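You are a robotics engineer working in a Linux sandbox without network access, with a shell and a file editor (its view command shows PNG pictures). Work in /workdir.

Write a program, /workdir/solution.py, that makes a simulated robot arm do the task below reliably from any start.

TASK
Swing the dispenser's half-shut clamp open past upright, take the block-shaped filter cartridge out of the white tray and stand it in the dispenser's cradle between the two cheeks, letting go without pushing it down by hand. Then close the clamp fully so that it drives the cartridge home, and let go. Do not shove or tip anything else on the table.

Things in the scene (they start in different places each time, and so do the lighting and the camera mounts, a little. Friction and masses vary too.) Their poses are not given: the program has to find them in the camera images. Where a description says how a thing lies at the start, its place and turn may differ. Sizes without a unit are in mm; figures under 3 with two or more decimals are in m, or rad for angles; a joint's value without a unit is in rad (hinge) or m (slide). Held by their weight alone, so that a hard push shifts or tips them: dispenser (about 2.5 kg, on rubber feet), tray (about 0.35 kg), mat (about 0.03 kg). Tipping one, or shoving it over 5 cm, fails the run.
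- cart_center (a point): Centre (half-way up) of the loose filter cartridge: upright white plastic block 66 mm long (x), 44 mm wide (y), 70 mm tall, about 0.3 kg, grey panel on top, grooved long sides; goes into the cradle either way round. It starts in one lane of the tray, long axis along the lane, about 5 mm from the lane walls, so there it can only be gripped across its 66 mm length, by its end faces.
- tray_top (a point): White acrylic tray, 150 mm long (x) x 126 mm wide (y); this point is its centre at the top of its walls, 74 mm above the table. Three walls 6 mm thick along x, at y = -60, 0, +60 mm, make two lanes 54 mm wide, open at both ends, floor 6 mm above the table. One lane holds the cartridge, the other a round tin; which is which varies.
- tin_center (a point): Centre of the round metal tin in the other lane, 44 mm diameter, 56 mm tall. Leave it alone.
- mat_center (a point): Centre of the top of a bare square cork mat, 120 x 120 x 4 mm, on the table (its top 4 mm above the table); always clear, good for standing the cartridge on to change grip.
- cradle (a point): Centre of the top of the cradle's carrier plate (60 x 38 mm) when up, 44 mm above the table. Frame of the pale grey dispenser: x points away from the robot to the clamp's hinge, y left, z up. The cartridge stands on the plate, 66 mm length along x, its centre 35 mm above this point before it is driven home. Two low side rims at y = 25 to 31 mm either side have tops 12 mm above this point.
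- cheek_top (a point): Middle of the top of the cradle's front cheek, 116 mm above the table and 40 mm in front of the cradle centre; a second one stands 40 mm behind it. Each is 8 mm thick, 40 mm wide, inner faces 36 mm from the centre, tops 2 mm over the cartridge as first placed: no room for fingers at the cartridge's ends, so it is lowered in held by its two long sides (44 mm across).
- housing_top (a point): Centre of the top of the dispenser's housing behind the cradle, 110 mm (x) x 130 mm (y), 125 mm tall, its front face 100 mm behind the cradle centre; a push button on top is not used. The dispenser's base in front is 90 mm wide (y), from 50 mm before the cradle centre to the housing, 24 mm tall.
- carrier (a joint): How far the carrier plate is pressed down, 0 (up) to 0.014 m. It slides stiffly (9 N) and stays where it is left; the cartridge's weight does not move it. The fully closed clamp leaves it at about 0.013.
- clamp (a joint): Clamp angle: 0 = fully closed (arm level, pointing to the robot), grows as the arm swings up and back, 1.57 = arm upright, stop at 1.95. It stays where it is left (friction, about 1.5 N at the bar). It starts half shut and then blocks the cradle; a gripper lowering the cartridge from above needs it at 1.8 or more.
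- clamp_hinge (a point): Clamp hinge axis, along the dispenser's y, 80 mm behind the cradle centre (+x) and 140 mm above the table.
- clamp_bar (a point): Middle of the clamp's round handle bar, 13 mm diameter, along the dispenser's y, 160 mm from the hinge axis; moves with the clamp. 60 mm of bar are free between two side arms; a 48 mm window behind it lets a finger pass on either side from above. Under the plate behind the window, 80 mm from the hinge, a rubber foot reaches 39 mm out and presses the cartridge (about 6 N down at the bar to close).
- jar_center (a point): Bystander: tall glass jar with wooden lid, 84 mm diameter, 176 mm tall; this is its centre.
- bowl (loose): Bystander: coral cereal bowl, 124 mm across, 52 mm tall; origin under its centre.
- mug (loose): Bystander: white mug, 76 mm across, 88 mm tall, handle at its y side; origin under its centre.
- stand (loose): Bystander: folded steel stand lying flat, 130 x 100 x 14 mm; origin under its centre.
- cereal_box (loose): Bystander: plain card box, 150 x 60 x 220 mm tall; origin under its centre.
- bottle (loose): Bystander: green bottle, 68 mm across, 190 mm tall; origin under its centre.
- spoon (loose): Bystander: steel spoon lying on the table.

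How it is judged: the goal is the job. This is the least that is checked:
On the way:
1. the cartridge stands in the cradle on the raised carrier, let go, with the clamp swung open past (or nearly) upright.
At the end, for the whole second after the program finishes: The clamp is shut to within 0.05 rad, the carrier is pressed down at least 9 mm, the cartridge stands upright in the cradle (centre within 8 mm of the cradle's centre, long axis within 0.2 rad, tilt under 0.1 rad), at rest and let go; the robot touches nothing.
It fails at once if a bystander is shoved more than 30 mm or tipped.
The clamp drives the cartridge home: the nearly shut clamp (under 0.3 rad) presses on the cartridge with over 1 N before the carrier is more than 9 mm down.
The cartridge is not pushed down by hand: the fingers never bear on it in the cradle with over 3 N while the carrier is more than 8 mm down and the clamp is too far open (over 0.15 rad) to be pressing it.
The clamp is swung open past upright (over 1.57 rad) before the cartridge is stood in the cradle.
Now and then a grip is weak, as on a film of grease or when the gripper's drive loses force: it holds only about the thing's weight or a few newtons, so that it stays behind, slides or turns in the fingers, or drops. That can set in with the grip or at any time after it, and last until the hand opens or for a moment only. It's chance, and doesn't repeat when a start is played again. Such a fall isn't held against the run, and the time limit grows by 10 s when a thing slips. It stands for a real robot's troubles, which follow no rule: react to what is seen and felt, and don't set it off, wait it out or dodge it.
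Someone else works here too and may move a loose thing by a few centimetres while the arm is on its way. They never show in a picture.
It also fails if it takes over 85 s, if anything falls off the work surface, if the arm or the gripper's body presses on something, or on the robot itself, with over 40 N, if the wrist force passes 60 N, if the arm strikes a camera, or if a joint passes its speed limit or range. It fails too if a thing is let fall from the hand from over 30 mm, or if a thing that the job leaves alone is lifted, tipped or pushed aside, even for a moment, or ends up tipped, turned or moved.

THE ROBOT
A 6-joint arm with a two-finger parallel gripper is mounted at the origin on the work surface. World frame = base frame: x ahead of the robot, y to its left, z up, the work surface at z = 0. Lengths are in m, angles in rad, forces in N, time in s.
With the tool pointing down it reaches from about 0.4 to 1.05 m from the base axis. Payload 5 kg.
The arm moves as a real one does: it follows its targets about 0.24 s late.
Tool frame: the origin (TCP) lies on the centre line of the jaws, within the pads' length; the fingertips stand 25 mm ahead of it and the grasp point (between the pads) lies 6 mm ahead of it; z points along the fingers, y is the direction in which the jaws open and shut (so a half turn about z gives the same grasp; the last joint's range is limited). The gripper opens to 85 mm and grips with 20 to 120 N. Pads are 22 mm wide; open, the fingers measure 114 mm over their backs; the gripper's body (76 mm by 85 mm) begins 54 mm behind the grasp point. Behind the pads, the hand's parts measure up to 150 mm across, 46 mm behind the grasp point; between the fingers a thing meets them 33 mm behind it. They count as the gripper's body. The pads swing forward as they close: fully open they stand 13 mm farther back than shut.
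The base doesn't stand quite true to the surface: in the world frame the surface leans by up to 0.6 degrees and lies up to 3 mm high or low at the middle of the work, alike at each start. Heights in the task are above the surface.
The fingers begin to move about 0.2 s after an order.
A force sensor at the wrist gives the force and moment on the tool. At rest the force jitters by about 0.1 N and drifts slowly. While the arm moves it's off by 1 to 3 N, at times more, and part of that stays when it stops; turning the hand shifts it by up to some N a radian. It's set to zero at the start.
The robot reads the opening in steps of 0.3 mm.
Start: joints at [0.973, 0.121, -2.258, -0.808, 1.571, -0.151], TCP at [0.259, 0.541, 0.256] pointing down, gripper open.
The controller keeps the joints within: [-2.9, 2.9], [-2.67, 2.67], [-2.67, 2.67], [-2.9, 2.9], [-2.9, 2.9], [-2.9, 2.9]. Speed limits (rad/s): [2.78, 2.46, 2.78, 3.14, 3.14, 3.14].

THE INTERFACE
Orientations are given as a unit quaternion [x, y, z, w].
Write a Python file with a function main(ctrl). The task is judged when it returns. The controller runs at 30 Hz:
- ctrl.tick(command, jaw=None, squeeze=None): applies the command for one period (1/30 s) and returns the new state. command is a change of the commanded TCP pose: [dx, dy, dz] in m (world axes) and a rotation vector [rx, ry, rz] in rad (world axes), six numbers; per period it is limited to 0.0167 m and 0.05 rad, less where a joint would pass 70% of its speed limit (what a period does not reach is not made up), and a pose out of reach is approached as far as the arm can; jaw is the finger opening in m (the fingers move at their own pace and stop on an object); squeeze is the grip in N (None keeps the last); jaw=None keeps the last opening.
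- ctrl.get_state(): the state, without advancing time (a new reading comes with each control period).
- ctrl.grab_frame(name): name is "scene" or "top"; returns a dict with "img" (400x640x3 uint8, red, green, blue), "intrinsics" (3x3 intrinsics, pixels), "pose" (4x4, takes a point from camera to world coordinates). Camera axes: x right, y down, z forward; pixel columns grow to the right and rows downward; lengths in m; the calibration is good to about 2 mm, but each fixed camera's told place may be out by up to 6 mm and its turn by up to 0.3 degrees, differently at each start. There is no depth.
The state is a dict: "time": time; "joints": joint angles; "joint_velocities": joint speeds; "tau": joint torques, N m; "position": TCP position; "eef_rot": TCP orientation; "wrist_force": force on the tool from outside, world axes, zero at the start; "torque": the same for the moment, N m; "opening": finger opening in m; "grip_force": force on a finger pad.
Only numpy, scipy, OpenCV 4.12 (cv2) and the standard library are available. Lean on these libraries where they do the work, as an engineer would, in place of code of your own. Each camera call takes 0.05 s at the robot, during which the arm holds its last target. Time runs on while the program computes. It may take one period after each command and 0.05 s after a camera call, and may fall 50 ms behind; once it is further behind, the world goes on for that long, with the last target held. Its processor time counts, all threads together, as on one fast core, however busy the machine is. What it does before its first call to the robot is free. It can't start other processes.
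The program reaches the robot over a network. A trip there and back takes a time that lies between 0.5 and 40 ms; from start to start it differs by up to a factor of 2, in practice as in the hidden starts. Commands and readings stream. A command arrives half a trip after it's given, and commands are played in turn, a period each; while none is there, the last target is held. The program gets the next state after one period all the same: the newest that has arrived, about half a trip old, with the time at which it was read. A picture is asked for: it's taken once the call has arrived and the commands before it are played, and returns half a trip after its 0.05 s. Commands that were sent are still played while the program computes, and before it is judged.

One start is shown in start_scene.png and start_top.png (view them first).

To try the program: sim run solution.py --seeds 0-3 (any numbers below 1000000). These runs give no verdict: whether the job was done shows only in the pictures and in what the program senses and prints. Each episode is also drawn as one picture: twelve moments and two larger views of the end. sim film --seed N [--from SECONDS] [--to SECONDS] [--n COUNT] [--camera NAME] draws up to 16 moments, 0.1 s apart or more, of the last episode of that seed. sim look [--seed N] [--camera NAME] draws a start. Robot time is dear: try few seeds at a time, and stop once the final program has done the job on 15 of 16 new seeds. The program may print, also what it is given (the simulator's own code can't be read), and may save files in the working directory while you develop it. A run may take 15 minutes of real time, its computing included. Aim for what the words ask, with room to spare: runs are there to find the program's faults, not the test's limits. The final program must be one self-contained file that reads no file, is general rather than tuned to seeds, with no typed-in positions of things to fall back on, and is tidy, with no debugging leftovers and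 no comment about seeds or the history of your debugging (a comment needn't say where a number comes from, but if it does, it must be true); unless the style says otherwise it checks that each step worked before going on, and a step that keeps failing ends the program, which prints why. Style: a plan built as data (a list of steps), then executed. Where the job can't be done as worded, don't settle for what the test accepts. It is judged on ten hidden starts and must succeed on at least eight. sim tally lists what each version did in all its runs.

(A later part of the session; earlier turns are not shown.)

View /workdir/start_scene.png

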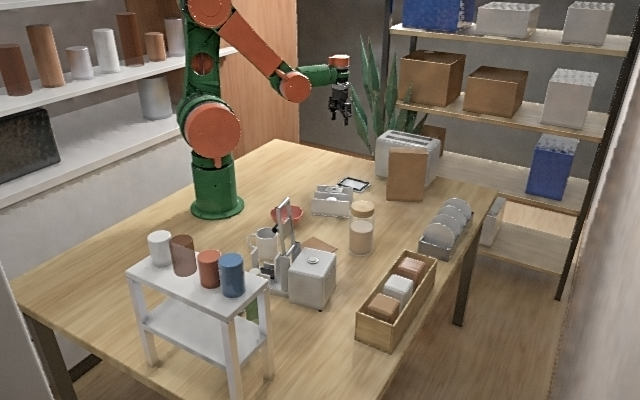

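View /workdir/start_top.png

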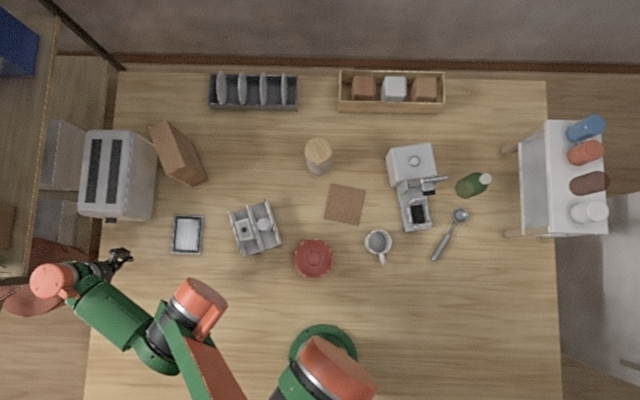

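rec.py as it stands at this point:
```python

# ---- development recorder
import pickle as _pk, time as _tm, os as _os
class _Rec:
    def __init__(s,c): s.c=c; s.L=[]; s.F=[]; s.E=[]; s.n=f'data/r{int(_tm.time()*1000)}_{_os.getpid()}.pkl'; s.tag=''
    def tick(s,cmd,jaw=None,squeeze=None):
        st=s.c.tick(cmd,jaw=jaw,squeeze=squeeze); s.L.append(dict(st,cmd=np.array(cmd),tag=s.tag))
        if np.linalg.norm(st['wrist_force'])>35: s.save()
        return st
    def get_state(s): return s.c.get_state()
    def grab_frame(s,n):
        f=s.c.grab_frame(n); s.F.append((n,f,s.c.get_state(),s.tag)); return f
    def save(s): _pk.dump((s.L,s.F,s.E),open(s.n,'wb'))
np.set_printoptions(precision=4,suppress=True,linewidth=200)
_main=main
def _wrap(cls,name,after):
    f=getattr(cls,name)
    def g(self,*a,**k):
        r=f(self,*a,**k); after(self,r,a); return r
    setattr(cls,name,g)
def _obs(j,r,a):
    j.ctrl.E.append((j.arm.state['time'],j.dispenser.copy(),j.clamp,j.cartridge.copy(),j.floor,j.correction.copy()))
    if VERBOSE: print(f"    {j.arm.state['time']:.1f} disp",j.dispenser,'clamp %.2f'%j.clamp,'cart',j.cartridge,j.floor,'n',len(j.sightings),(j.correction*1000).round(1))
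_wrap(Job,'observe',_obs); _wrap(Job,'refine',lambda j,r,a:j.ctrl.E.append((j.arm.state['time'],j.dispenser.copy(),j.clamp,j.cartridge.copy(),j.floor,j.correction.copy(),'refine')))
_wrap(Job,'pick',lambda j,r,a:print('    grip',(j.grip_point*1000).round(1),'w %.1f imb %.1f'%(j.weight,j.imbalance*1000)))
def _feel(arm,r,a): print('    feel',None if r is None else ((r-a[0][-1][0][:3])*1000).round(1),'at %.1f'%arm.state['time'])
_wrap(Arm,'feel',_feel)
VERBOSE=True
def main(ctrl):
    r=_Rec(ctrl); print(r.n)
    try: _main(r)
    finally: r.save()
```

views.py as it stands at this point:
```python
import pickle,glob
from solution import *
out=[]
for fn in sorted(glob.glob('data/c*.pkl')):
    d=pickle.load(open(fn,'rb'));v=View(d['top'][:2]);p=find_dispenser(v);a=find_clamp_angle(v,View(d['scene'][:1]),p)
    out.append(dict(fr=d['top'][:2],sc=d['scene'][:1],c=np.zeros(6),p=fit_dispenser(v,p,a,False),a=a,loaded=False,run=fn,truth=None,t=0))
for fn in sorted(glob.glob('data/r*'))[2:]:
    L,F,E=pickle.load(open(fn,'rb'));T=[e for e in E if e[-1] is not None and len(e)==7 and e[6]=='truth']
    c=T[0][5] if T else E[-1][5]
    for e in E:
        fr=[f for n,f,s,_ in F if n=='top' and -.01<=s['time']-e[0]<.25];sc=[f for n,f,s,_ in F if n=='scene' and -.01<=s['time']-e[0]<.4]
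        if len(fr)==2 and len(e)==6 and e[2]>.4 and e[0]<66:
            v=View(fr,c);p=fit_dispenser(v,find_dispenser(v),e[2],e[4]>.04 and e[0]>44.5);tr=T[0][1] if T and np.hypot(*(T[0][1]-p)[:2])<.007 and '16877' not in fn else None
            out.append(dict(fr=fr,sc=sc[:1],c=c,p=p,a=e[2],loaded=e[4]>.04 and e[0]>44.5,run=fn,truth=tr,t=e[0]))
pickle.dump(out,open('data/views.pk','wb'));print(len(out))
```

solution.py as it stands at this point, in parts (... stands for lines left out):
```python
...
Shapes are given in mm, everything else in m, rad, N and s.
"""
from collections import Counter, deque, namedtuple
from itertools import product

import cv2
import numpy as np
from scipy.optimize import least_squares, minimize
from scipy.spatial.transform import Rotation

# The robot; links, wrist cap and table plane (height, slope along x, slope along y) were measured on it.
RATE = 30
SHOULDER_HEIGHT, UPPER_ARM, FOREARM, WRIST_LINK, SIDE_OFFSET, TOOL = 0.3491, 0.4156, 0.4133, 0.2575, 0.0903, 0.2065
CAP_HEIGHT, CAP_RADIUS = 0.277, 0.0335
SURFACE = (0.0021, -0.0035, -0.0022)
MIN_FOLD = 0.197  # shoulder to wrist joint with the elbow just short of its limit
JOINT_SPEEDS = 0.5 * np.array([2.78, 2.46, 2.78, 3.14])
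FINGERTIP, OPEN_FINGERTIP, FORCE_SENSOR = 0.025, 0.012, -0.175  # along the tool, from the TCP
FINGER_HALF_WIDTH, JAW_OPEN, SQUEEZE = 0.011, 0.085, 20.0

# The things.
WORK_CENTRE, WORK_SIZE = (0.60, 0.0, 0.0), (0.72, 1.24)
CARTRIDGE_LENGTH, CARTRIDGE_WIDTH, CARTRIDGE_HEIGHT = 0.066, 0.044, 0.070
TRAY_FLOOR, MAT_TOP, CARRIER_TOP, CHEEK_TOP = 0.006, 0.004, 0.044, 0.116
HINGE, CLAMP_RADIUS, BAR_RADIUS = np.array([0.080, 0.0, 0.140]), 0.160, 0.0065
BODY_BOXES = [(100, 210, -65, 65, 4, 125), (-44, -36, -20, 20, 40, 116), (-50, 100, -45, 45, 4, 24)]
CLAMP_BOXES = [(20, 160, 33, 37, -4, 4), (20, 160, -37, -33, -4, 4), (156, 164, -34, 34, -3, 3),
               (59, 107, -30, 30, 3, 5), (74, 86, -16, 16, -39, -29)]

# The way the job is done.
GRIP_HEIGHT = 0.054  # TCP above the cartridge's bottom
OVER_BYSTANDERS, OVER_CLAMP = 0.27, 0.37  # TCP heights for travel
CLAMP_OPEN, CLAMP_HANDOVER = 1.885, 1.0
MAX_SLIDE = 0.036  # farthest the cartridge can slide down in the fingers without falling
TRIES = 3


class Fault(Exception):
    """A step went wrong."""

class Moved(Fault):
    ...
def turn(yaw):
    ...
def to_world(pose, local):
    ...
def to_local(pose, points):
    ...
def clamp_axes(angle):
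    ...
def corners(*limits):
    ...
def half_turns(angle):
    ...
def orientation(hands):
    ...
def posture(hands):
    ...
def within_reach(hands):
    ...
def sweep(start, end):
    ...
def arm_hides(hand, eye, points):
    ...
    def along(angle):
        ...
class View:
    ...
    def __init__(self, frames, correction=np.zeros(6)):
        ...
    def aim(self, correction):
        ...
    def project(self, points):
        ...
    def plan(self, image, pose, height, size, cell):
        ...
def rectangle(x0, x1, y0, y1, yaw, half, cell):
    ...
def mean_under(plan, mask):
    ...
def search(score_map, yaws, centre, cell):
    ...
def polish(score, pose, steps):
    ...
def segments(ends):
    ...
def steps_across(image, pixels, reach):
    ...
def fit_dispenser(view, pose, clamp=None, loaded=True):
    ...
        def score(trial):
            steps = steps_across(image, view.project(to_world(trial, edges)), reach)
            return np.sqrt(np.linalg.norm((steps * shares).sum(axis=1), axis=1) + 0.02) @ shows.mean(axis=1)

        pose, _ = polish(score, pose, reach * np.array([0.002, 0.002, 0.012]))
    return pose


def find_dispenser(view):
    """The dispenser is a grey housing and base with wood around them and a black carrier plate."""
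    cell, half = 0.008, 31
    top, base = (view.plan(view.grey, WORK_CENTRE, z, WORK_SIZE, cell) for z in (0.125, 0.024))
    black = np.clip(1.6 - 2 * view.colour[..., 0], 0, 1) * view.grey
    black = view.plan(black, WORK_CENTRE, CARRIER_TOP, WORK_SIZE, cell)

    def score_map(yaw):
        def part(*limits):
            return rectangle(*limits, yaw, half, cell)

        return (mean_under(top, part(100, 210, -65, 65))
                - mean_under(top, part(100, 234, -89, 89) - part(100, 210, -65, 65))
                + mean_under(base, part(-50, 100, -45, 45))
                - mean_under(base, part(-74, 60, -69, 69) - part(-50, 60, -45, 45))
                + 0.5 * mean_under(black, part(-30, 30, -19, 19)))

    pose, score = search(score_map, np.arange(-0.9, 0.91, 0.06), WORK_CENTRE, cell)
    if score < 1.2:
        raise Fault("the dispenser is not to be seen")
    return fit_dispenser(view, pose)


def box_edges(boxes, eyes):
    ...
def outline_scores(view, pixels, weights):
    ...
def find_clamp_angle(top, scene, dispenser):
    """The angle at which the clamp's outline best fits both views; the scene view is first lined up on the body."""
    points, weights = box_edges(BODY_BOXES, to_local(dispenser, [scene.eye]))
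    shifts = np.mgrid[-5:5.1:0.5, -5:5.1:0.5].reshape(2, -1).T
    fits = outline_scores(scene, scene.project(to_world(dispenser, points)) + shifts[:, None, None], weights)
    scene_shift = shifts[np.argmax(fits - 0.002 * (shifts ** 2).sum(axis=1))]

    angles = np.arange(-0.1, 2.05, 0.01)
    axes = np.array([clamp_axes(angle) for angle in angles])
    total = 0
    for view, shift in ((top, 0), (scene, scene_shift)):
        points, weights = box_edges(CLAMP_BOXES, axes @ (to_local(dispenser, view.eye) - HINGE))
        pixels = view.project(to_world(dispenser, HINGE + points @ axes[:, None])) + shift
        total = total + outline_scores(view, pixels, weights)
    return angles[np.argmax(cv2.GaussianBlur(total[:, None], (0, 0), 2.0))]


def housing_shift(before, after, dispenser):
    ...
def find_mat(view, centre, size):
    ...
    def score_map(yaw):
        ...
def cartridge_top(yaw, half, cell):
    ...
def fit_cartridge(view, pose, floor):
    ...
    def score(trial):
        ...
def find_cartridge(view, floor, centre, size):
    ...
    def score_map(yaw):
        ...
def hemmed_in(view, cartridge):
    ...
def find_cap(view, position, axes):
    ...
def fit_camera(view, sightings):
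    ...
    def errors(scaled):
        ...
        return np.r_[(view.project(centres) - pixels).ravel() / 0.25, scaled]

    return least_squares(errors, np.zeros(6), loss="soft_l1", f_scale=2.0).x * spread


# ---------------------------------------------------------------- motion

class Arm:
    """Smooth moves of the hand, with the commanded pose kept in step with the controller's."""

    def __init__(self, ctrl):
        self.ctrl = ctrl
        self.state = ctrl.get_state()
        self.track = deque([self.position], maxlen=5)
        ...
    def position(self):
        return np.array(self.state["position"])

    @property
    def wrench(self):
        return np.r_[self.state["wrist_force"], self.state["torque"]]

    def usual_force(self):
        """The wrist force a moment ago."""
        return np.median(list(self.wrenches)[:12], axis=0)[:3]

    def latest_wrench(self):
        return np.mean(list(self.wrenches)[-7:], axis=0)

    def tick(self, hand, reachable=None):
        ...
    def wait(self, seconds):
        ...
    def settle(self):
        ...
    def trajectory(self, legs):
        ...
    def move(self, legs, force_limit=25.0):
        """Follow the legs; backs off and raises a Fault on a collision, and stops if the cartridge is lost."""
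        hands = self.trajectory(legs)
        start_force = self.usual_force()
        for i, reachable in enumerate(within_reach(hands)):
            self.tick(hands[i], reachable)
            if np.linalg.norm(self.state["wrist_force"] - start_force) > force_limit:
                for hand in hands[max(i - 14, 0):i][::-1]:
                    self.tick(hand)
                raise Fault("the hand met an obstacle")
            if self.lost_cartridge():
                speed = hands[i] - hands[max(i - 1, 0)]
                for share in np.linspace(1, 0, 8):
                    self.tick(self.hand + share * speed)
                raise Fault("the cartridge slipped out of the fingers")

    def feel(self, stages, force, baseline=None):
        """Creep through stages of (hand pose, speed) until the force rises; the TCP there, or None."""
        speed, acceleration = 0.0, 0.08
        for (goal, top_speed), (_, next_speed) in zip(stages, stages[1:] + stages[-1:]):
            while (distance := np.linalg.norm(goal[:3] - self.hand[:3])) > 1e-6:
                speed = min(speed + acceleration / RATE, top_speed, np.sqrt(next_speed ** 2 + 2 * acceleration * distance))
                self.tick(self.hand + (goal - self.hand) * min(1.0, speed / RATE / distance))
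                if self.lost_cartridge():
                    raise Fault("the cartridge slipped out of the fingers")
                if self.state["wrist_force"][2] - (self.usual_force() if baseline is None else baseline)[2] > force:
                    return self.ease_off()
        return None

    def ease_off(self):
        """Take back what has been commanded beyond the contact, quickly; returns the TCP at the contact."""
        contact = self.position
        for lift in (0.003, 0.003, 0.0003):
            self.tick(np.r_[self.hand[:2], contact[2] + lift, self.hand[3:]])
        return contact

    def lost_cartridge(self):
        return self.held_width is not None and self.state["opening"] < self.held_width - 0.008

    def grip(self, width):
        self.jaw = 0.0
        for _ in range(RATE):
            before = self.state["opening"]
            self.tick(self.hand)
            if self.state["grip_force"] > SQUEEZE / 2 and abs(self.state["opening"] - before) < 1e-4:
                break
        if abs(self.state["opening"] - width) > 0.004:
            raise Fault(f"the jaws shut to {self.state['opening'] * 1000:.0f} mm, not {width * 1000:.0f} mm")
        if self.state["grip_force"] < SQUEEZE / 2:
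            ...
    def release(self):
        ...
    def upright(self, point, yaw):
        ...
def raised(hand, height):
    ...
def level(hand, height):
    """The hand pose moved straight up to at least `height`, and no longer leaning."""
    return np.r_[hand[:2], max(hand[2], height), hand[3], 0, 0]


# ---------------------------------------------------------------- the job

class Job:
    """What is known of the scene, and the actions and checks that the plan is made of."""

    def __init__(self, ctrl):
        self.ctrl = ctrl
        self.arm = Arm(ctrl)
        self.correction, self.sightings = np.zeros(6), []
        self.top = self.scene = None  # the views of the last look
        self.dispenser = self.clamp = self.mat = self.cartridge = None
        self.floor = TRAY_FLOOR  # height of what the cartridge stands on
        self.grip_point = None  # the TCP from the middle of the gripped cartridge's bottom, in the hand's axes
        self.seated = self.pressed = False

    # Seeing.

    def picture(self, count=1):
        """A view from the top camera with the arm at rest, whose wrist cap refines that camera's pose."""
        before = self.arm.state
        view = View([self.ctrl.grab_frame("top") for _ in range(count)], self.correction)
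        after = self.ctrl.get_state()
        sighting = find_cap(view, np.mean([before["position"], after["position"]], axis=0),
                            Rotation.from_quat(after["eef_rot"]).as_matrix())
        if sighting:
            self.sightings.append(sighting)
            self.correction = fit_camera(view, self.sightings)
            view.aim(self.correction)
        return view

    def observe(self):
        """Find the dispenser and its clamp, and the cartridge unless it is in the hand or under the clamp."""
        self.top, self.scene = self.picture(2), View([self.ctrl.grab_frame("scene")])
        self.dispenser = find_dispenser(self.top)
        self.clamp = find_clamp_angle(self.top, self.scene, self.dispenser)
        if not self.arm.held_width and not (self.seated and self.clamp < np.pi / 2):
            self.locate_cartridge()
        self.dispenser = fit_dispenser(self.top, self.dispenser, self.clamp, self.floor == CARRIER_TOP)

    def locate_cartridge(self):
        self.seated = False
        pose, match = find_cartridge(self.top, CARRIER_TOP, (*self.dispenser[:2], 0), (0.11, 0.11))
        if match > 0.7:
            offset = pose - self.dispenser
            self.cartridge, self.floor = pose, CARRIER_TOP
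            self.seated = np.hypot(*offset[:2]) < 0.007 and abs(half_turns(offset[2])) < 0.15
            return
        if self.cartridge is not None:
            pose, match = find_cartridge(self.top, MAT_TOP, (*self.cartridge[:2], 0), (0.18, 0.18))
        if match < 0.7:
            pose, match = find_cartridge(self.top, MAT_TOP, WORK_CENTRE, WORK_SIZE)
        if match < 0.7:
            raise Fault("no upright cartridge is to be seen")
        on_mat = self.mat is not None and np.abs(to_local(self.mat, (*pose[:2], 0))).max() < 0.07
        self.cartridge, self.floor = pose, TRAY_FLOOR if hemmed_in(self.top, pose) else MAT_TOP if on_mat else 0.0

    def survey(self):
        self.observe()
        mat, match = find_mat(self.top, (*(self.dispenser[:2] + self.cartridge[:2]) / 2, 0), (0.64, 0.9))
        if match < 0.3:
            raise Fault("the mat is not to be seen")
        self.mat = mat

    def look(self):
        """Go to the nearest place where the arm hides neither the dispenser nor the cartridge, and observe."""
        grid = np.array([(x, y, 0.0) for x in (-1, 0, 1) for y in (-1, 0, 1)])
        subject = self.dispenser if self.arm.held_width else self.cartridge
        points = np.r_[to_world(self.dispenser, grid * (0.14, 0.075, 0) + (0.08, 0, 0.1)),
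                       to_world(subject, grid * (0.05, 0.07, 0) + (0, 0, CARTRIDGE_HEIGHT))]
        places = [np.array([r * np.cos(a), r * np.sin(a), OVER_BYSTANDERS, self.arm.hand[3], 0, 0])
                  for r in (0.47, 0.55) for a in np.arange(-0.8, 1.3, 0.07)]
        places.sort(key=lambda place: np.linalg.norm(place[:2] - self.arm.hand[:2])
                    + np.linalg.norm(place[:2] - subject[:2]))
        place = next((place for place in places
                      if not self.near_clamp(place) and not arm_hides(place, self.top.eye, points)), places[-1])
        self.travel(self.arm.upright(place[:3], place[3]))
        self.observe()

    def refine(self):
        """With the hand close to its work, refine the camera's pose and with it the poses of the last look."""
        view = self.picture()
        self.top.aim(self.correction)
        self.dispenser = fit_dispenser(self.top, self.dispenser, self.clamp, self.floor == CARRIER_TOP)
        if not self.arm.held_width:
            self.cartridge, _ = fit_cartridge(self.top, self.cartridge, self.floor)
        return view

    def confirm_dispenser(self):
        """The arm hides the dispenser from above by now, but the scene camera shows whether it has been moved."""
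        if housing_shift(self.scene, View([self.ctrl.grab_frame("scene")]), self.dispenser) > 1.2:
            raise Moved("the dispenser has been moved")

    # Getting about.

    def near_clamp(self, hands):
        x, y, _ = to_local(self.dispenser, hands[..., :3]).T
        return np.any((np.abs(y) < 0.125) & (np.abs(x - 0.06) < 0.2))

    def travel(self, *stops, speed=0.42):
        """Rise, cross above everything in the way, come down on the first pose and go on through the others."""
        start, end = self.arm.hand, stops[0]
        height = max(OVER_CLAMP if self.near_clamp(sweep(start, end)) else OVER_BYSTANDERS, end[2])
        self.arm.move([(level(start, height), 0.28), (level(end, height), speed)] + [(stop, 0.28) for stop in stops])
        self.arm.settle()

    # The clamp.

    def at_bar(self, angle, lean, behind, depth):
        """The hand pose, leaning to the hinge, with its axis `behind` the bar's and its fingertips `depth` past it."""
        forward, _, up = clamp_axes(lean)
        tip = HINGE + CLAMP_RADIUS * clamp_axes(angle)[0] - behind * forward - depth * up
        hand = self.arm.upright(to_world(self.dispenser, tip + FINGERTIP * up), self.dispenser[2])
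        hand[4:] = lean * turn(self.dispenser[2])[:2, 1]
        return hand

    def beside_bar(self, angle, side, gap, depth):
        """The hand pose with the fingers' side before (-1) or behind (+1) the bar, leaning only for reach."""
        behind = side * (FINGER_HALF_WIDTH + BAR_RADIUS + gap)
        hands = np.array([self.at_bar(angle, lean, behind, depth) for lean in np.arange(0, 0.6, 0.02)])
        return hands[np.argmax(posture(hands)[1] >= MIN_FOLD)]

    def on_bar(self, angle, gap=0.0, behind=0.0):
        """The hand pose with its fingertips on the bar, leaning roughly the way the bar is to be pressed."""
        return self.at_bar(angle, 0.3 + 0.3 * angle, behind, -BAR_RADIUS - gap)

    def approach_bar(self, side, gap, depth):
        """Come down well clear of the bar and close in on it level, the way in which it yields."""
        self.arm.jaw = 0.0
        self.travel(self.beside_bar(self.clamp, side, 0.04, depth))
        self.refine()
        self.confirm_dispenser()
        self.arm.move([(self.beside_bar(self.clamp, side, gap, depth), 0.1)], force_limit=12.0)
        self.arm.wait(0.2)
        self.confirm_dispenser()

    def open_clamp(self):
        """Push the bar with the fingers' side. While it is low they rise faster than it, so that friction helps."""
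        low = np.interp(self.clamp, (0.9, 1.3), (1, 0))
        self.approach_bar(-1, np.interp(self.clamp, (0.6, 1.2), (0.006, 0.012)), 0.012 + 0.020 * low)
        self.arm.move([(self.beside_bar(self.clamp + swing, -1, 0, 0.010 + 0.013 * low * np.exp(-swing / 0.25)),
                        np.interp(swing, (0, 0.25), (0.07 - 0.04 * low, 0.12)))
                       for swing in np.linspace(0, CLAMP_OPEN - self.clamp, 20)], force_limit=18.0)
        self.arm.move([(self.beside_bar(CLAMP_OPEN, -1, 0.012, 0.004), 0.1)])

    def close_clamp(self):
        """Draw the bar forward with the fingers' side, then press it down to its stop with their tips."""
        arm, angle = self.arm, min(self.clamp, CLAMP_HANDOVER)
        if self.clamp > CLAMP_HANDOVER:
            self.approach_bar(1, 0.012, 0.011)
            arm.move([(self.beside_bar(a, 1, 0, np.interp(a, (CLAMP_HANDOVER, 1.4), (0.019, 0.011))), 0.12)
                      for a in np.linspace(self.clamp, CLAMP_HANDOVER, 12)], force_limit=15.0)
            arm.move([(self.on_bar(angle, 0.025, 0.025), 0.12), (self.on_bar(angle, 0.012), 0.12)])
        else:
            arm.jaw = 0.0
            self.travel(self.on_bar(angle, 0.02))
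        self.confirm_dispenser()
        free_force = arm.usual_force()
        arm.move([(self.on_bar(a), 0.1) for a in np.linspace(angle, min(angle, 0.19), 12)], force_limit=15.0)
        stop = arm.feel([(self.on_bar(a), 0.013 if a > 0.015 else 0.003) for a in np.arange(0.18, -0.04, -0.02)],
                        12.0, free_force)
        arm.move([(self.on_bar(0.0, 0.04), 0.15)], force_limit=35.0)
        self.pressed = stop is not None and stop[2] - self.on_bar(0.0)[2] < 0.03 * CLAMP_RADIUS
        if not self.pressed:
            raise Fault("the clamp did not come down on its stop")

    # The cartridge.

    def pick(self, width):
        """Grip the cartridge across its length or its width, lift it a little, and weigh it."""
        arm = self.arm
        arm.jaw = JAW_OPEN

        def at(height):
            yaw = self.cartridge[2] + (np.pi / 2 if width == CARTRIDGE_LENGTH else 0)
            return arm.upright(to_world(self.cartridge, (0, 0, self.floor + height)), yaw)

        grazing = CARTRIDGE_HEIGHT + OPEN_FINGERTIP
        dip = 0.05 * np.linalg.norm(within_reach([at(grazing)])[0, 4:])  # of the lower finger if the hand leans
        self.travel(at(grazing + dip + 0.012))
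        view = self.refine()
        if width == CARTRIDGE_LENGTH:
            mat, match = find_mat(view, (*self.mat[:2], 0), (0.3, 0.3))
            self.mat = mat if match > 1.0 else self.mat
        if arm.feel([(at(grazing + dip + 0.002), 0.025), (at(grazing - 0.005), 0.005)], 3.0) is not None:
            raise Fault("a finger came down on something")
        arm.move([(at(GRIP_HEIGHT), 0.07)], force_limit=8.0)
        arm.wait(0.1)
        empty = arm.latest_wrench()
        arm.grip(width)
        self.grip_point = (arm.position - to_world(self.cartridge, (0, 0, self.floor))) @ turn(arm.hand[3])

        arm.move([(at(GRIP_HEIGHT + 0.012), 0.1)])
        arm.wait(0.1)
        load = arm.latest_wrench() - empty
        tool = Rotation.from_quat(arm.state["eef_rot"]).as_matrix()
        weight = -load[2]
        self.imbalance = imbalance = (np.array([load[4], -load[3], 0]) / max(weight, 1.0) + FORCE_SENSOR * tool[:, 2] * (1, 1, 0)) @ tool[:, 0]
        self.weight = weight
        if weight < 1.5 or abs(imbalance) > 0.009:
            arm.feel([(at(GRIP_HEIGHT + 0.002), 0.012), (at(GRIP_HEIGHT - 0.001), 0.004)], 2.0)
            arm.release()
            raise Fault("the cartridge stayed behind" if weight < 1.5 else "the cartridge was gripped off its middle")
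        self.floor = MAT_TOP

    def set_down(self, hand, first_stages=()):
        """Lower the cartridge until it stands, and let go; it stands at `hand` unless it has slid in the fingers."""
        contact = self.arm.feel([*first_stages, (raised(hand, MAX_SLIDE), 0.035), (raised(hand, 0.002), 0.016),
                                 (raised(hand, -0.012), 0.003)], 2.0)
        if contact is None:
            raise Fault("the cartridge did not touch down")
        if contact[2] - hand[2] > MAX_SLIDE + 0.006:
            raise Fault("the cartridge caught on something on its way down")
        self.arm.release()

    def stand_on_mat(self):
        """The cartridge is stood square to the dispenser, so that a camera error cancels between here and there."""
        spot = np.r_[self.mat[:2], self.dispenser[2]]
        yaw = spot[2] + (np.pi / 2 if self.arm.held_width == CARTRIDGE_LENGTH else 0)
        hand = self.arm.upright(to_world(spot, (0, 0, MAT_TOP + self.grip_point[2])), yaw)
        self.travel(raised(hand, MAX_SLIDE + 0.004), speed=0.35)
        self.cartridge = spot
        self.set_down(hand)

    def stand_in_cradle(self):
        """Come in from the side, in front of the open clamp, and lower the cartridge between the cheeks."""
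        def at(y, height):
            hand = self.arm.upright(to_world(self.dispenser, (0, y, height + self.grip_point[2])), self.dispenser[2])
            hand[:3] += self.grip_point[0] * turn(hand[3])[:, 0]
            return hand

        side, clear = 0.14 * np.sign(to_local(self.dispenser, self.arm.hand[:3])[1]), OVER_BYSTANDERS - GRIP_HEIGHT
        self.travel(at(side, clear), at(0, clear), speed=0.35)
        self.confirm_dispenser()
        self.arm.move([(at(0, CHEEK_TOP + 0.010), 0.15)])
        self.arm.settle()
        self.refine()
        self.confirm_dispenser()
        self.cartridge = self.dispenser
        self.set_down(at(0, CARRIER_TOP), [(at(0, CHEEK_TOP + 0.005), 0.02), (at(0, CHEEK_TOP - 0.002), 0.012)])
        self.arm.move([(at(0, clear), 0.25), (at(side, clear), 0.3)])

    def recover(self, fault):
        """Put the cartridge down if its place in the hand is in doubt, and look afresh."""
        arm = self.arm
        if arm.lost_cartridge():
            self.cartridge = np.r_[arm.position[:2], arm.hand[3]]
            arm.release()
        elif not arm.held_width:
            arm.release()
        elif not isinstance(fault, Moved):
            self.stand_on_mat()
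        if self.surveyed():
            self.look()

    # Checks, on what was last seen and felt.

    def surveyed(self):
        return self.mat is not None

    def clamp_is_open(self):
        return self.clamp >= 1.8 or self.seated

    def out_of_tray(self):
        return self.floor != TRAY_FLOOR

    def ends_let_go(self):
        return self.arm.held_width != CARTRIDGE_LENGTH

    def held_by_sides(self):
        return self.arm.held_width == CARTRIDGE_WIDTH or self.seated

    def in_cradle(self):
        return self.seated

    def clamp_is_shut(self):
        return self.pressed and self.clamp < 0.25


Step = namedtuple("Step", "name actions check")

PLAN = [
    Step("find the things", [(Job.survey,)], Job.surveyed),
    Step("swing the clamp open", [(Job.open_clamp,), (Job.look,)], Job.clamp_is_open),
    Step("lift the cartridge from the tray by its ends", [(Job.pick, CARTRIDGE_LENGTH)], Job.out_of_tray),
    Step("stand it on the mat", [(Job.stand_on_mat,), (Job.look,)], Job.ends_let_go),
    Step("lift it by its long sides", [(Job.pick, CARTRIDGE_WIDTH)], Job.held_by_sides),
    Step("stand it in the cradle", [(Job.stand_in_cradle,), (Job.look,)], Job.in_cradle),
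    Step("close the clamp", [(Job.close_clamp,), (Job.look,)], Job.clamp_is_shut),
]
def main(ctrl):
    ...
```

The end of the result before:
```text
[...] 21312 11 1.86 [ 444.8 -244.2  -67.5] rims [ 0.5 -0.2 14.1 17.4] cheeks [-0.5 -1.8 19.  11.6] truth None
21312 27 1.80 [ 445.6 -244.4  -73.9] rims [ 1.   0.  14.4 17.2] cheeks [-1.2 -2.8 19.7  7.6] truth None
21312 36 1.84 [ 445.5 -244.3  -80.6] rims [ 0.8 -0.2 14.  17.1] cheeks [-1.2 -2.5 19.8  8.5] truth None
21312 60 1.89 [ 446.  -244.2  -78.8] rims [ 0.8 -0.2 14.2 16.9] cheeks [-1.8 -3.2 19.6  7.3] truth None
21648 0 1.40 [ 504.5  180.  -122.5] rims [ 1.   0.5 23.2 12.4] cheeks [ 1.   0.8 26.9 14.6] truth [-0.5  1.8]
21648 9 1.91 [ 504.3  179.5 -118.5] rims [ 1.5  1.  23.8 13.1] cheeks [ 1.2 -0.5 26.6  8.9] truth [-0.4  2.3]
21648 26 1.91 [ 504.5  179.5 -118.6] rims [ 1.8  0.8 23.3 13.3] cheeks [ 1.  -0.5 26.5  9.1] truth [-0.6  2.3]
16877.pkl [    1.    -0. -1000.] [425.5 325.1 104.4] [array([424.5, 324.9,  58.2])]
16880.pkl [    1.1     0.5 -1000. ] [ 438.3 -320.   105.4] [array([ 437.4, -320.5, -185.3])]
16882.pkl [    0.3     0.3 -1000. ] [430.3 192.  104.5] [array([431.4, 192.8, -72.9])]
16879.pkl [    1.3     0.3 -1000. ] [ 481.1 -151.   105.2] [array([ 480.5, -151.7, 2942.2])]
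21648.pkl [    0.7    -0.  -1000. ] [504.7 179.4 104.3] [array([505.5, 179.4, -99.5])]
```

```bash
cd /workdir; python3 - <<'E'
s=open('solution.py').read()
def rep(a,b):
    global s
    assert s.count(a)==1,(a,s.count(a)); s=s.replace(a,b)
def between(a,b,new):
    global s
    i=s.index(a);j=s.index(b,i);s=s[:i]+new+s[j:]
rep('''def find_dispenser(''','''def centre_cradle(view, pose):
    """Shift the pose to the middle between the bright tops of the cheeks and of the rims of the empty cradle."""
    cell, reach = 0.00025, 18
    shift = np.zeros(3)
    for axis, size, height, spacing in ((0, (0.12, 0.03), CHEEK_TOP, 0.040), (1, (0.04, 0.12), RIM_TOP, 0.028)):
        profile = view.plan(view.bright, pose, height, size, cell).mean(axis=1 - axis)
        ridges = gaussian_filter1d(profile, 4) - gaussian_filter1d(profile, 16)
        middles = [len(ridges) // 2 + side * round(spacing / cell) for side in (-1, 1)]
        offsets = [np.argmax(ridges[middle - reach:middle + reach + 1]) - reach for middle in middles]
        shift[axis] = cell * np.mean([offset for offset in offsets if abs(offset) < reach] or 0)
    return pose + turn(pose[2]) @ shift


def find_dispenser(''')
rep("from scipy.optimize","from scipy.ndimage import gaussian_filter1d\nfrom scipy.optimize")
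rep("cv2.GaussianBlur(total[:, None], (0, 0), 2.0)","gaussian_filter1d(total, 3.0)")
rep("TRAY_FLOOR, MAT_TOP, CARRIER_TOP, CHEEK_TOP = 0.006, 0.004, 0.044, 0.116","TRAY_FLOOR, MAT_TOP, CARRIER_TOP, RIM_TOP, CHEEK_TOP = 0.006, 0.004, 0.044, 0.056, 0.116")
rep("MAX_SLIDE = 0.036","MAX_SLIDE = 0.034")
rep('''        self.dispenser = fit_dispenser(self.top, self.dispenser, self.clamp, self.floor == CARRIER_TOP)

    def locate''','''        self.refit_dispenser()

    def refit_dispenser(self):
        loaded = self.floor == CARRIER_TOP
        self.dispenser = fit_dispenser(self.top, self.dispenser, self.clamp, loaded)
        if self.clamp > np.pi / 2 and not loaded:
            self.dispenser = centre_cradle(self.top, self.dispenser)

    def locate''')
rep('''        self.dispenser = fit_dispenser(self.top, self.dispenser, self.clamp, self.floor == CARRIER_TOP)
''','''        self.refit_dispenser()
''')
between("    def feel(","    def lost_cartridge",'''    def feel(self, stages, force, baseline=None):
        """Creep down through stages of (hand pose, speed) until the force changes by `force`; the Contact or None."""
        stages = [stage for stage in stages if stage[0][2] < self.hand[2]]
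        speed, acceleration = 0.0, 0.08
        for (goal, top_speed), (_, next_speed) in zip(stages, stages[1:] + stages[-1:]):
            while (distance := np.linalg.norm(goal[:3] - self.hand[:3])) > 1e-6:
                braking = np.sqrt(next_speed ** 2 + 2 * acceleration * distance)
                speed = min(speed + acceleration / RATE, top_speed, braking)
                self.tick(self.hand + (goal - self.hand) * min(1.0, speed / RATE / distance))
                if self.lost_cartridge():
                    raise Fault("the cartridge slipped out of the fingers")
                usual = self.usual_wrench() if baseline is None else baseline
                if np.linalg.norm((self.wrench - usual)[:3]) > force:
                    contact = self.ease_off(usual)
                    if np.linalg.norm(contact.wrench[:3]) > force + 2.0:
                        return contact
                    speed = 0.0
        return None

    def ease_off(self, usual):
        """Quickly take back what has been commanded beyond a contact, and note the hardest push."""
        height, pushes = self.position[2], [self.wrench - usual]
        for lift in (0.006, 0.003, 0, 0, 0, 0, 0):
            self.tick(np.r_[self.hand[:2], height + lift, self.hand[3:]])
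            pushes.append(self.wrench - usual)
        return Contact(height, max(pushes, key=lambda push: np.linalg.norm(push[:3])))

''')
rep('''    def usual_force(self):
        """The wrist force a moment ago."""
        return np.median(list(self.wrenches)[:12], axis=0)[:3]''','''    def usual_wrench(self):
        """The wrist force and moment a moment ago."""
        return np.median(list(self.wrenches)[:12], axis=0)''')
rep("start_force = self.usual_force()","start_force = self.usual_wrench()[:3]")
rep('''class Arm:''','''Contact = namedtuple("Contact", "height wrench")


class Arm:''')
rep("free_force = arm.usual_force()","free = arm.usual_wrench()")
rep("12.0, free_force)","12.0, free)")
rep("stop[2] - self.on_bar","stop.height - self.on_bar")
rep("(at(GRIP_HEIGHT + 0.002), 0.012), (at(GRIP_HEIGHT - 0.001), 0.004)","(at(GRIP_HEIGHT + 0.002), 0.009), (at(GRIP_HEIGHT - 0.001), 0.003)")
between("    def set_down(","    def recover(",'''    def stand_on_mat(self):
        """Stand the cartridge square to the dispenser, so that a camera error cancels between here and there."""
        spot = np.r_[self.mat[:2], self.dispenser[2]]
        yaw = spot[2] + (np.pi / 2 if self.arm.held_width == CARTRIDGE_LENGTH else 0)
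        hand = self.arm.upright(to_world(spot, (0, 0, MAT_TOP + self.grip_point[2])), yaw)
        self.travel(raised(hand, MAX_SLIDE + 0.003), speed=0.35)
        self.cartridge = spot
        if not self.arm.feel([(raised(hand, 0.002), 0.01), (raised(hand, -0.012), 0.003)], 2.0):
            raise Fault("the cartridge did not touch down")
        self.arm.release()

    def over_cradle(self, height, y=0.0):
        """The hand pose that holds the cartridge's bottom at this height, over the cradle or to its side."""
        hand = self.arm.upright(to_world(self.dispenser, (0, y, height + self.grip_point[2])), self.dispenser[2])
        hand[:3] += self.grip_point[0] * turn(hand[3])[:, 0]
        return hand

    def stand_in_cradle(self):
        """Come in from the side, in front of the open clamp, let the cartridge down, and leave the same way."""
        arm, at = self.arm, self.over_cradle
        side, clear = 0.14 * np.sign(to_local(self.dispenser, arm.hand[:3])[1]), OVER_BYSTANDERS - GRIP_HEIGHT
        self.travel(at(clear, side), at(clear), speed=0.35)
        self.confirm_dispenser()
        arm.move([(at(CHEEK_TOP + MAX_SLIDE), 0.15)])
        arm.settle()
        self.refine()
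        self.confirm_dispenser()
        if arm.feel([(at(CHEEK_TOP + 0.006), 0.015)], 2.0):
            self.confirm_dispenser()
            raise Fault("the cartridge hangs low and caught on a cheek")
        self.confirm_dispenser()
        self.lower_into_cradle()
        arm.release()
        self.cartridge = self.dispenser
        arm.move([(at(clear), 0.25), (at(clear, side), 0.3)])

    def lower_into_cradle(self):
        """Feel the way down to the carrier, stepping away from a cheek or a rim on which the cartridge catches."""
        arm, at = self.arm, self.over_cradle
        speeds = [(CHEEK_TOP - 0.002, 0.008), (RIM_TOP + MAX_SLIDE, 0.025), (CARRIER_TOP + 0.002, 0.01),
                  (CARRIER_TOP - 0.016, 0.003)]
        caught_at = np.inf
        for _ in range(5):
            contact = arm.feel([(at(height), speed) for height, speed in speeds], 2.0)
            if not contact:
                raise Fault("the cartridge did not touch down")
            short = contact.height - at(CARRIER_TOP)[2]
            hangs_low = short < MAX_SLIDE and abs(short - caught_at) < 0.003
            if short < 0.003 or hangs_low:
                return
            if short > MAX_SLIDE:
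                self.confirm_dispenser()

            # The moment about a point below the cartridge points away from the contact, flat or glancing.
            force, moment = contact.wrench[:3], contact.wrench[3:]
            moment = moment + np.cross((0, 0, GRIP_HEIGHT + 0.03 - FORCE_SENSOR), force)
            way = turn(self.dispenser[2])[:, 0 if short > MAX_SLIDE + RIM_TOP - CARRIER_TOP else 1]
            self.dispenser = self.dispenser + 0.002 * way * np.sign(way[:2] @ (moment[1], -moment[0]))
            caught_at = short
            arm.move([(at(CARRIER_TOP + short + 0.003), 0.05)])
        raise Fault("the cartridge keeps catching on the cradle")

''')
rep("return self.clamp >= 1.8 or self.seated","return self.clamp >= CLAMP_OPEN - 0.11 or self.seated")
rep("return self.pressed and self.clamp < 0.25","return self.pressed")
rep('[(Job.close_clamp,), (Job.look,)]','[(Job.close_clamp,)]')
rep("arm.move([(self.on_bar(0.0, 0.04), 0.15)], force_limit=35.0)","arm.move([(self.on_bar(0.0, 0.06), 0.15)], force_limit=35.0)")
open('solution.py','w').write(s)
r=open('rec.py').read()
r=r.replace("print('    feel',None if r is None else ((r-a[0][-1][0][:3])*1000).round(1),'at %.1f'%arm.state['time'])","r and print('    feel %.1f'%((r.height-a[0][-1][0][2])*1000),r.wrench.round(2),'at %.1f'%arm.state['time'])")
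r=r.replace("VERBOSE=True","VERBOSE=True\n_wrap(Job,'pick',lambda j,r,a:0)\n")
r=r.replace("def _feel(","_pk0=Job.pick\ndef _feel(")
r+='''
PLAN=[Step(s.name,[(getattr(Job,a[0].__name__),*a[1:]) for a in s.actions],s.check) for s in PLAN]
'''
open('rec.py','w').write(r)
E
cat > t8.py <<'E'
import pickle,solution
from solution import *
np.set_printoptions(precision=2,suppress=True,linewidth=200)
V=pickle.load(open('data/views.pk','rb'));W=[(View(d['fr'],d['c']),View(d['sc']),d) for d in V if 1.7<d['a']<1.93]
print(np.array([find_clamp_angle(v,w,d['p']) for v,w,d in W]))
for v,w,d in W:
    if d['truth'] is not None and not d['loaded']: print((d['truth']-centre_cradle(v,d['p']))*1000)
E
python3 t8.py; cat solution.py rec.py > dev.py; sim run dev.py --seeds 3,6,8,9 2>&1 || true
```

```text
[1.89 1.88 1.86 1.89 1.85 1.9  1.91 1.9  1.88 1.88 1.89 1.88 1.85 1.88 1.9  1.88 1.88 1.86 1.83 1.83 1.83 1.89 1.81 1.86 1.88 1.89 1.89 1.84]
[0.42 0.64 0.63]
[-1.19  0.76 -0.98]
[-1.04  0.86  0.32]
[ 0.09  0.8  -0.5 ]
[-0.31  1.32 -1.27]
[-0.66  1.18 -0.27]
[-0.74  1.14 -0.12]
seed 3: ran (76.51 s, 1.78 s of it while the program computed)
  peaks (forces smoothed over 0.04 s; joint_speed as a share of its limit): {'wrist_N': 23.33, 'joint_speed': 0.57}; upsets: ['dispenser was moved 25 mm at 2.8 s']
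  printed:
    data/r1799224019290_27748.pkl
      0.0 s: find the things
        0.0 disp [0.4372 0.3045 0.0502] clamp 0.95 cart [ 0.4169 -0.286   2.9078] 0.006 n 1 [-0.4  0.9  0.6  0.7  0.3  0.1]
      0.0 s: swing the clamp open
             the dispenser has been moved
        6.4 disp [0.4229 0.3245 0.0623] clamp 0.93 cart [ 0.4155 -0.2849  2.9094] 0.006 n 3 [-1.   1.5 -0.9  0.8  0.6 -1. ]
      6.4 s: swing the clamp open
        16.4 disp [0.4244 0.3262 0.0657] clamp 1.88 cart [ 0.4155 -0.2852  2.8958] 0.006 n 5 [-1.2  1.6 -0.5  0.7  0.5 -1. ]
     16.4 s: lift the cartridge from the tray by its ends
        grip [ 0.1 -0.6 55.5] w 2.5 imb 1.2
     24.0 s: stand it on the mat
        feel 24.7 [-7.66 -0.06 26.75  0.06  2.55  0.01] at 30.3
        32.8 disp [0.4249 0.3269 0.0674] clamp 1.87 cart [0.5486 0.0214 0.0666] 0.004 n 7 [-2.   0.4 -1.3  2.2 -0.8 -0.3]
     32.8 s: lift it by its long sides
        grip [ 0.5  0.2 54.9] w 3.0 imb 2.7
     40.7 s: stand it in the cradle
        feel 63.6 [-4.41 -0.23  2.76 -0.13  0.84 -0.09] at 50.5
        feel 16.3 [-4.07 -2.97  8.93 -0.69  0.9   0.01] at 57.2
        60.6 disp [0.4228 0.3296 0.045 ] clamp 1.87 cart [0.4235 0.3262 0.058 ] 0.044 n 10 [-1.9  0.3 -1.2  2.2 -0.6 -0.1]
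     60.6 s: close the clamp
        feel 2.8 [-6.38 -2.67 13.79 -0.47  2.01  0.11] at 74.2
     75.2 s: done
seed 6: ran (69.55 s, 1.46 s of it while the program computed)
  peaks (forces smoothed over 0.04 s; joint_speed as a share of its limit): {'wrist_N': 15.72, 'joint_speed': 0.52}
  printed:
    data/r1799224019272_27750.pkl
      0.0 s: find the things
        0.0 disp [ 0.4426 -0.2456 -0.0552] clamp 1.00 cart [0.5454 0.2131 0.1693] 0.006 n 1 [ 0.8  0.9  0.5  0.7 -0.4 -0.4]
      0.0 s: swing the clamp open
        10.8 disp [ 0.4432 -0.2454 -0.0669] clamp 1.88 cart [0.5453 0.2126 0.1679] 0.006 n 3 [ 0.7 -0.6  1.5  1.4 -0.8 -0.8]
     10.8 s: lift the cartridge from the tray by its ends
        grip [-0.3  0.8 55.5] w 2.2 imb -3.4
     18.4 s: stand it on the mat
        feel 12.0 [-2.71 -0.03  7.99 -0.01  0.74  0.  ] at 26.0
        28.4 disp [ 0.4438 -0.2452 -0.0718] clamp 1.80 cart [ 0.5669  0.0719 -0.0549] 0.004 n 5 [ 0.2 -2.   1.4  2.6 -1.7 -1.2]
     28.4 s: lift it by its long sides
        grip [ 0.4  0.3 54.9] w 1.7 imb -0.5
     36.3 s: stand it in the cradle
        feel 16.3 [-4.6   3.29  9.24  0.73  0.96  0.  ] at 50.5
        53.7 disp [ 0.4429 -0.2463 -0.0621] clamp 1.84 cart [ 0.445  -0.2462 -0.0639] 0.044 n 8 [ 0.4 -2.5  1.1  3.1 -1.7 -1.5]
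     53.7 s: close the clamp
        feel 2.8 [-6.36  2.47 15.63  0.49  2.12 -0.12] at 67.2
     68.2 s: done
seed 8: ran (69.82 s, 1.53 s of it while the program computed)
  peaks (forces smoothed over 0.04 s; joint_speed as a share of its limit): {'wrist_N': 15.11, 'joint_speed': 0.47}; upsets: ['dispenser was moved 16 mm at 24.7 s']
  printed:
    data/r1799224019305_27752.pkl
      0.0 s: find the things
        0.0 disp [ 0.4703 -0.2246  0.1386] clamp 0.85 cart [0.4771 0.1869 2.6239] 0.006 n 1 [-1.5  0.2  0.3  0.3  0.8  0.5]
      0.0 s: swing the clamp open
        11.3 disp [ 0.472  -0.2227  0.1402] clamp 1.88 cart [0.4776 0.1884 2.621 ] 0.006 n 3 [-1.   1.7 -1.2  0.1  0.4  2.3]
     11.3 s: lift the cartridge from the tray by its ends
        grip [ 0.8 -0.5 55.5] w 2.9 imb -1.6
     18.6 s: stand it on the mat
        feel 12.1 [-1.81 -0.25  6.79  0.03  0.43  0.02] at 26.6
        29.1 disp [ 0.482  -0.2098  0.1431] clamp 1.89 cart [ 0.5427 -0.044   0.1403] 0.004 n 5 [-1.6  1.8 -1.1  0.2 -0.5  2.3]
     29.1 s: lift it by its long sides
        grip [ 0.4  0.2 54.9] w 2.9 imb 0.1
     37.0 s: stand it in the cradle
        feel 16.3 [-4.58  2.85  9.09  0.66  0.99  0.01] at 50.8
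        54.0 disp [ 0.4813 -0.2103  0.1444] clamp 1.87 cart [ 0.4825 -0.2105  0.1333] 0.044 n 8 [-1.6  1.6 -1.2  0.4 -0.6  2.4]
     54.0 s: close the clamp
        feel 2.8 [-6.07  3.2  14.24  0.55  1.99 -0.25] at 67.5
     68.5 s: done
seed 9: ran (99.05 s, 2.11 s of it while the program computed)
  peaks (forces smoothed over 0.04 s; joint_speed as a share of its limit): {'wrist_N': 30.46, 'joint_speed': 0.45}; upsets: ['dispenser was moved 22 mm at 62.5 s']
  printed:
    data/r1799224019271_27757.pkl
      0.0 s: find the things
        0.0 disp [0.4991 0.2972 0.1539] clamp 1.15 cart [ 0.4582 -0.1954  0.3398] 0.006 n 1 [-5.8 -1.4 -0.7 -1.   2.6  1.7]
      0.0 s: swing the clamp open
        9.2 disp [0.5009 0.2987 0.1585] clamp 1.85 cart [ 0.4596 -0.1966  0.3567] 0.006 n 3 [-4.5 -3.   0.8 -0.6  2.8  3.3]
      9.2 s: lift the cartridge from the tray by its ends
        grip [ 0.3  0.6 55.5] w 2.4 imb -2.7
     16.9 s: stand it on the mat
        feel 12.1 [-1.98  0.4   6.91 -0.06  0.53 -0.01] at 24.8
        27.3 disp [0.5012 0.2983 0.1604] clamp 1.85 cart [0.5843 0.0158 0.1255] 0.004 n 5 [-4.9 -3.   1.5 -1.   2.5  3. ]
     27.3 s: lift it by its long sides
        feel 39.0 [ 0.5  -0.43 19.67 -0.53 -0.1   0.01] at 49.0
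             the cartridge stayed behind
        51.8 disp [0.5013 0.2986 0.1606] clamp 1.86 cart [0.5803 0.0203 0.1106] 0.004 n 7 [-5.4 -3.5  1.3 -0.4  2.   3.1]
     51.8 s: lift it by its long sides
        grip [ 0.5  0.2 54.9] w 2.6 imb -0.8
     58.8 s: stand it in the cradle
             the dispenser has been moved
        65.2 disp [0.4822 0.2882 0.1529] clamp 1.83 cart [0.5804 0.0206 0.111 ] 0.004 n 10 [-5.7 -3.6  1.3 -0.2  1.7  3.4]
     65.2 s: stand it in the cradle
        feel 23.6 [-3.56 -2.39  9.15 -0.52  1.04  0.01] at 78.2
        feel 22.7 [ 3.83  1.45  8.45  0.41 -0.56 -0.02] at 79.8
        83.3 disp [0.4808 0.2877 0.1485] clamp 1.85 cart [0.482  0.285  0.1307] 0.044 n 12 [-5.8 -3.6  1.4 -0.2  1.6  3.3]
     83.3 s: close the clamp
        feel 3.2 [-7.93 -2.42 14.71 -0.58  2.37  0.08] at 96.7
     97.7 s: done
seed 3 drawn, picture: /workdir/pics/film_34_3.png
seed 6 drawn, picture: /workdir/pics/film_34_6.png
seed 8 drawn, picture: /workdir/pics/film_34_8.png
seed 9 drawn, picture: /workdir/pics/film_34_9.png
4 run
```

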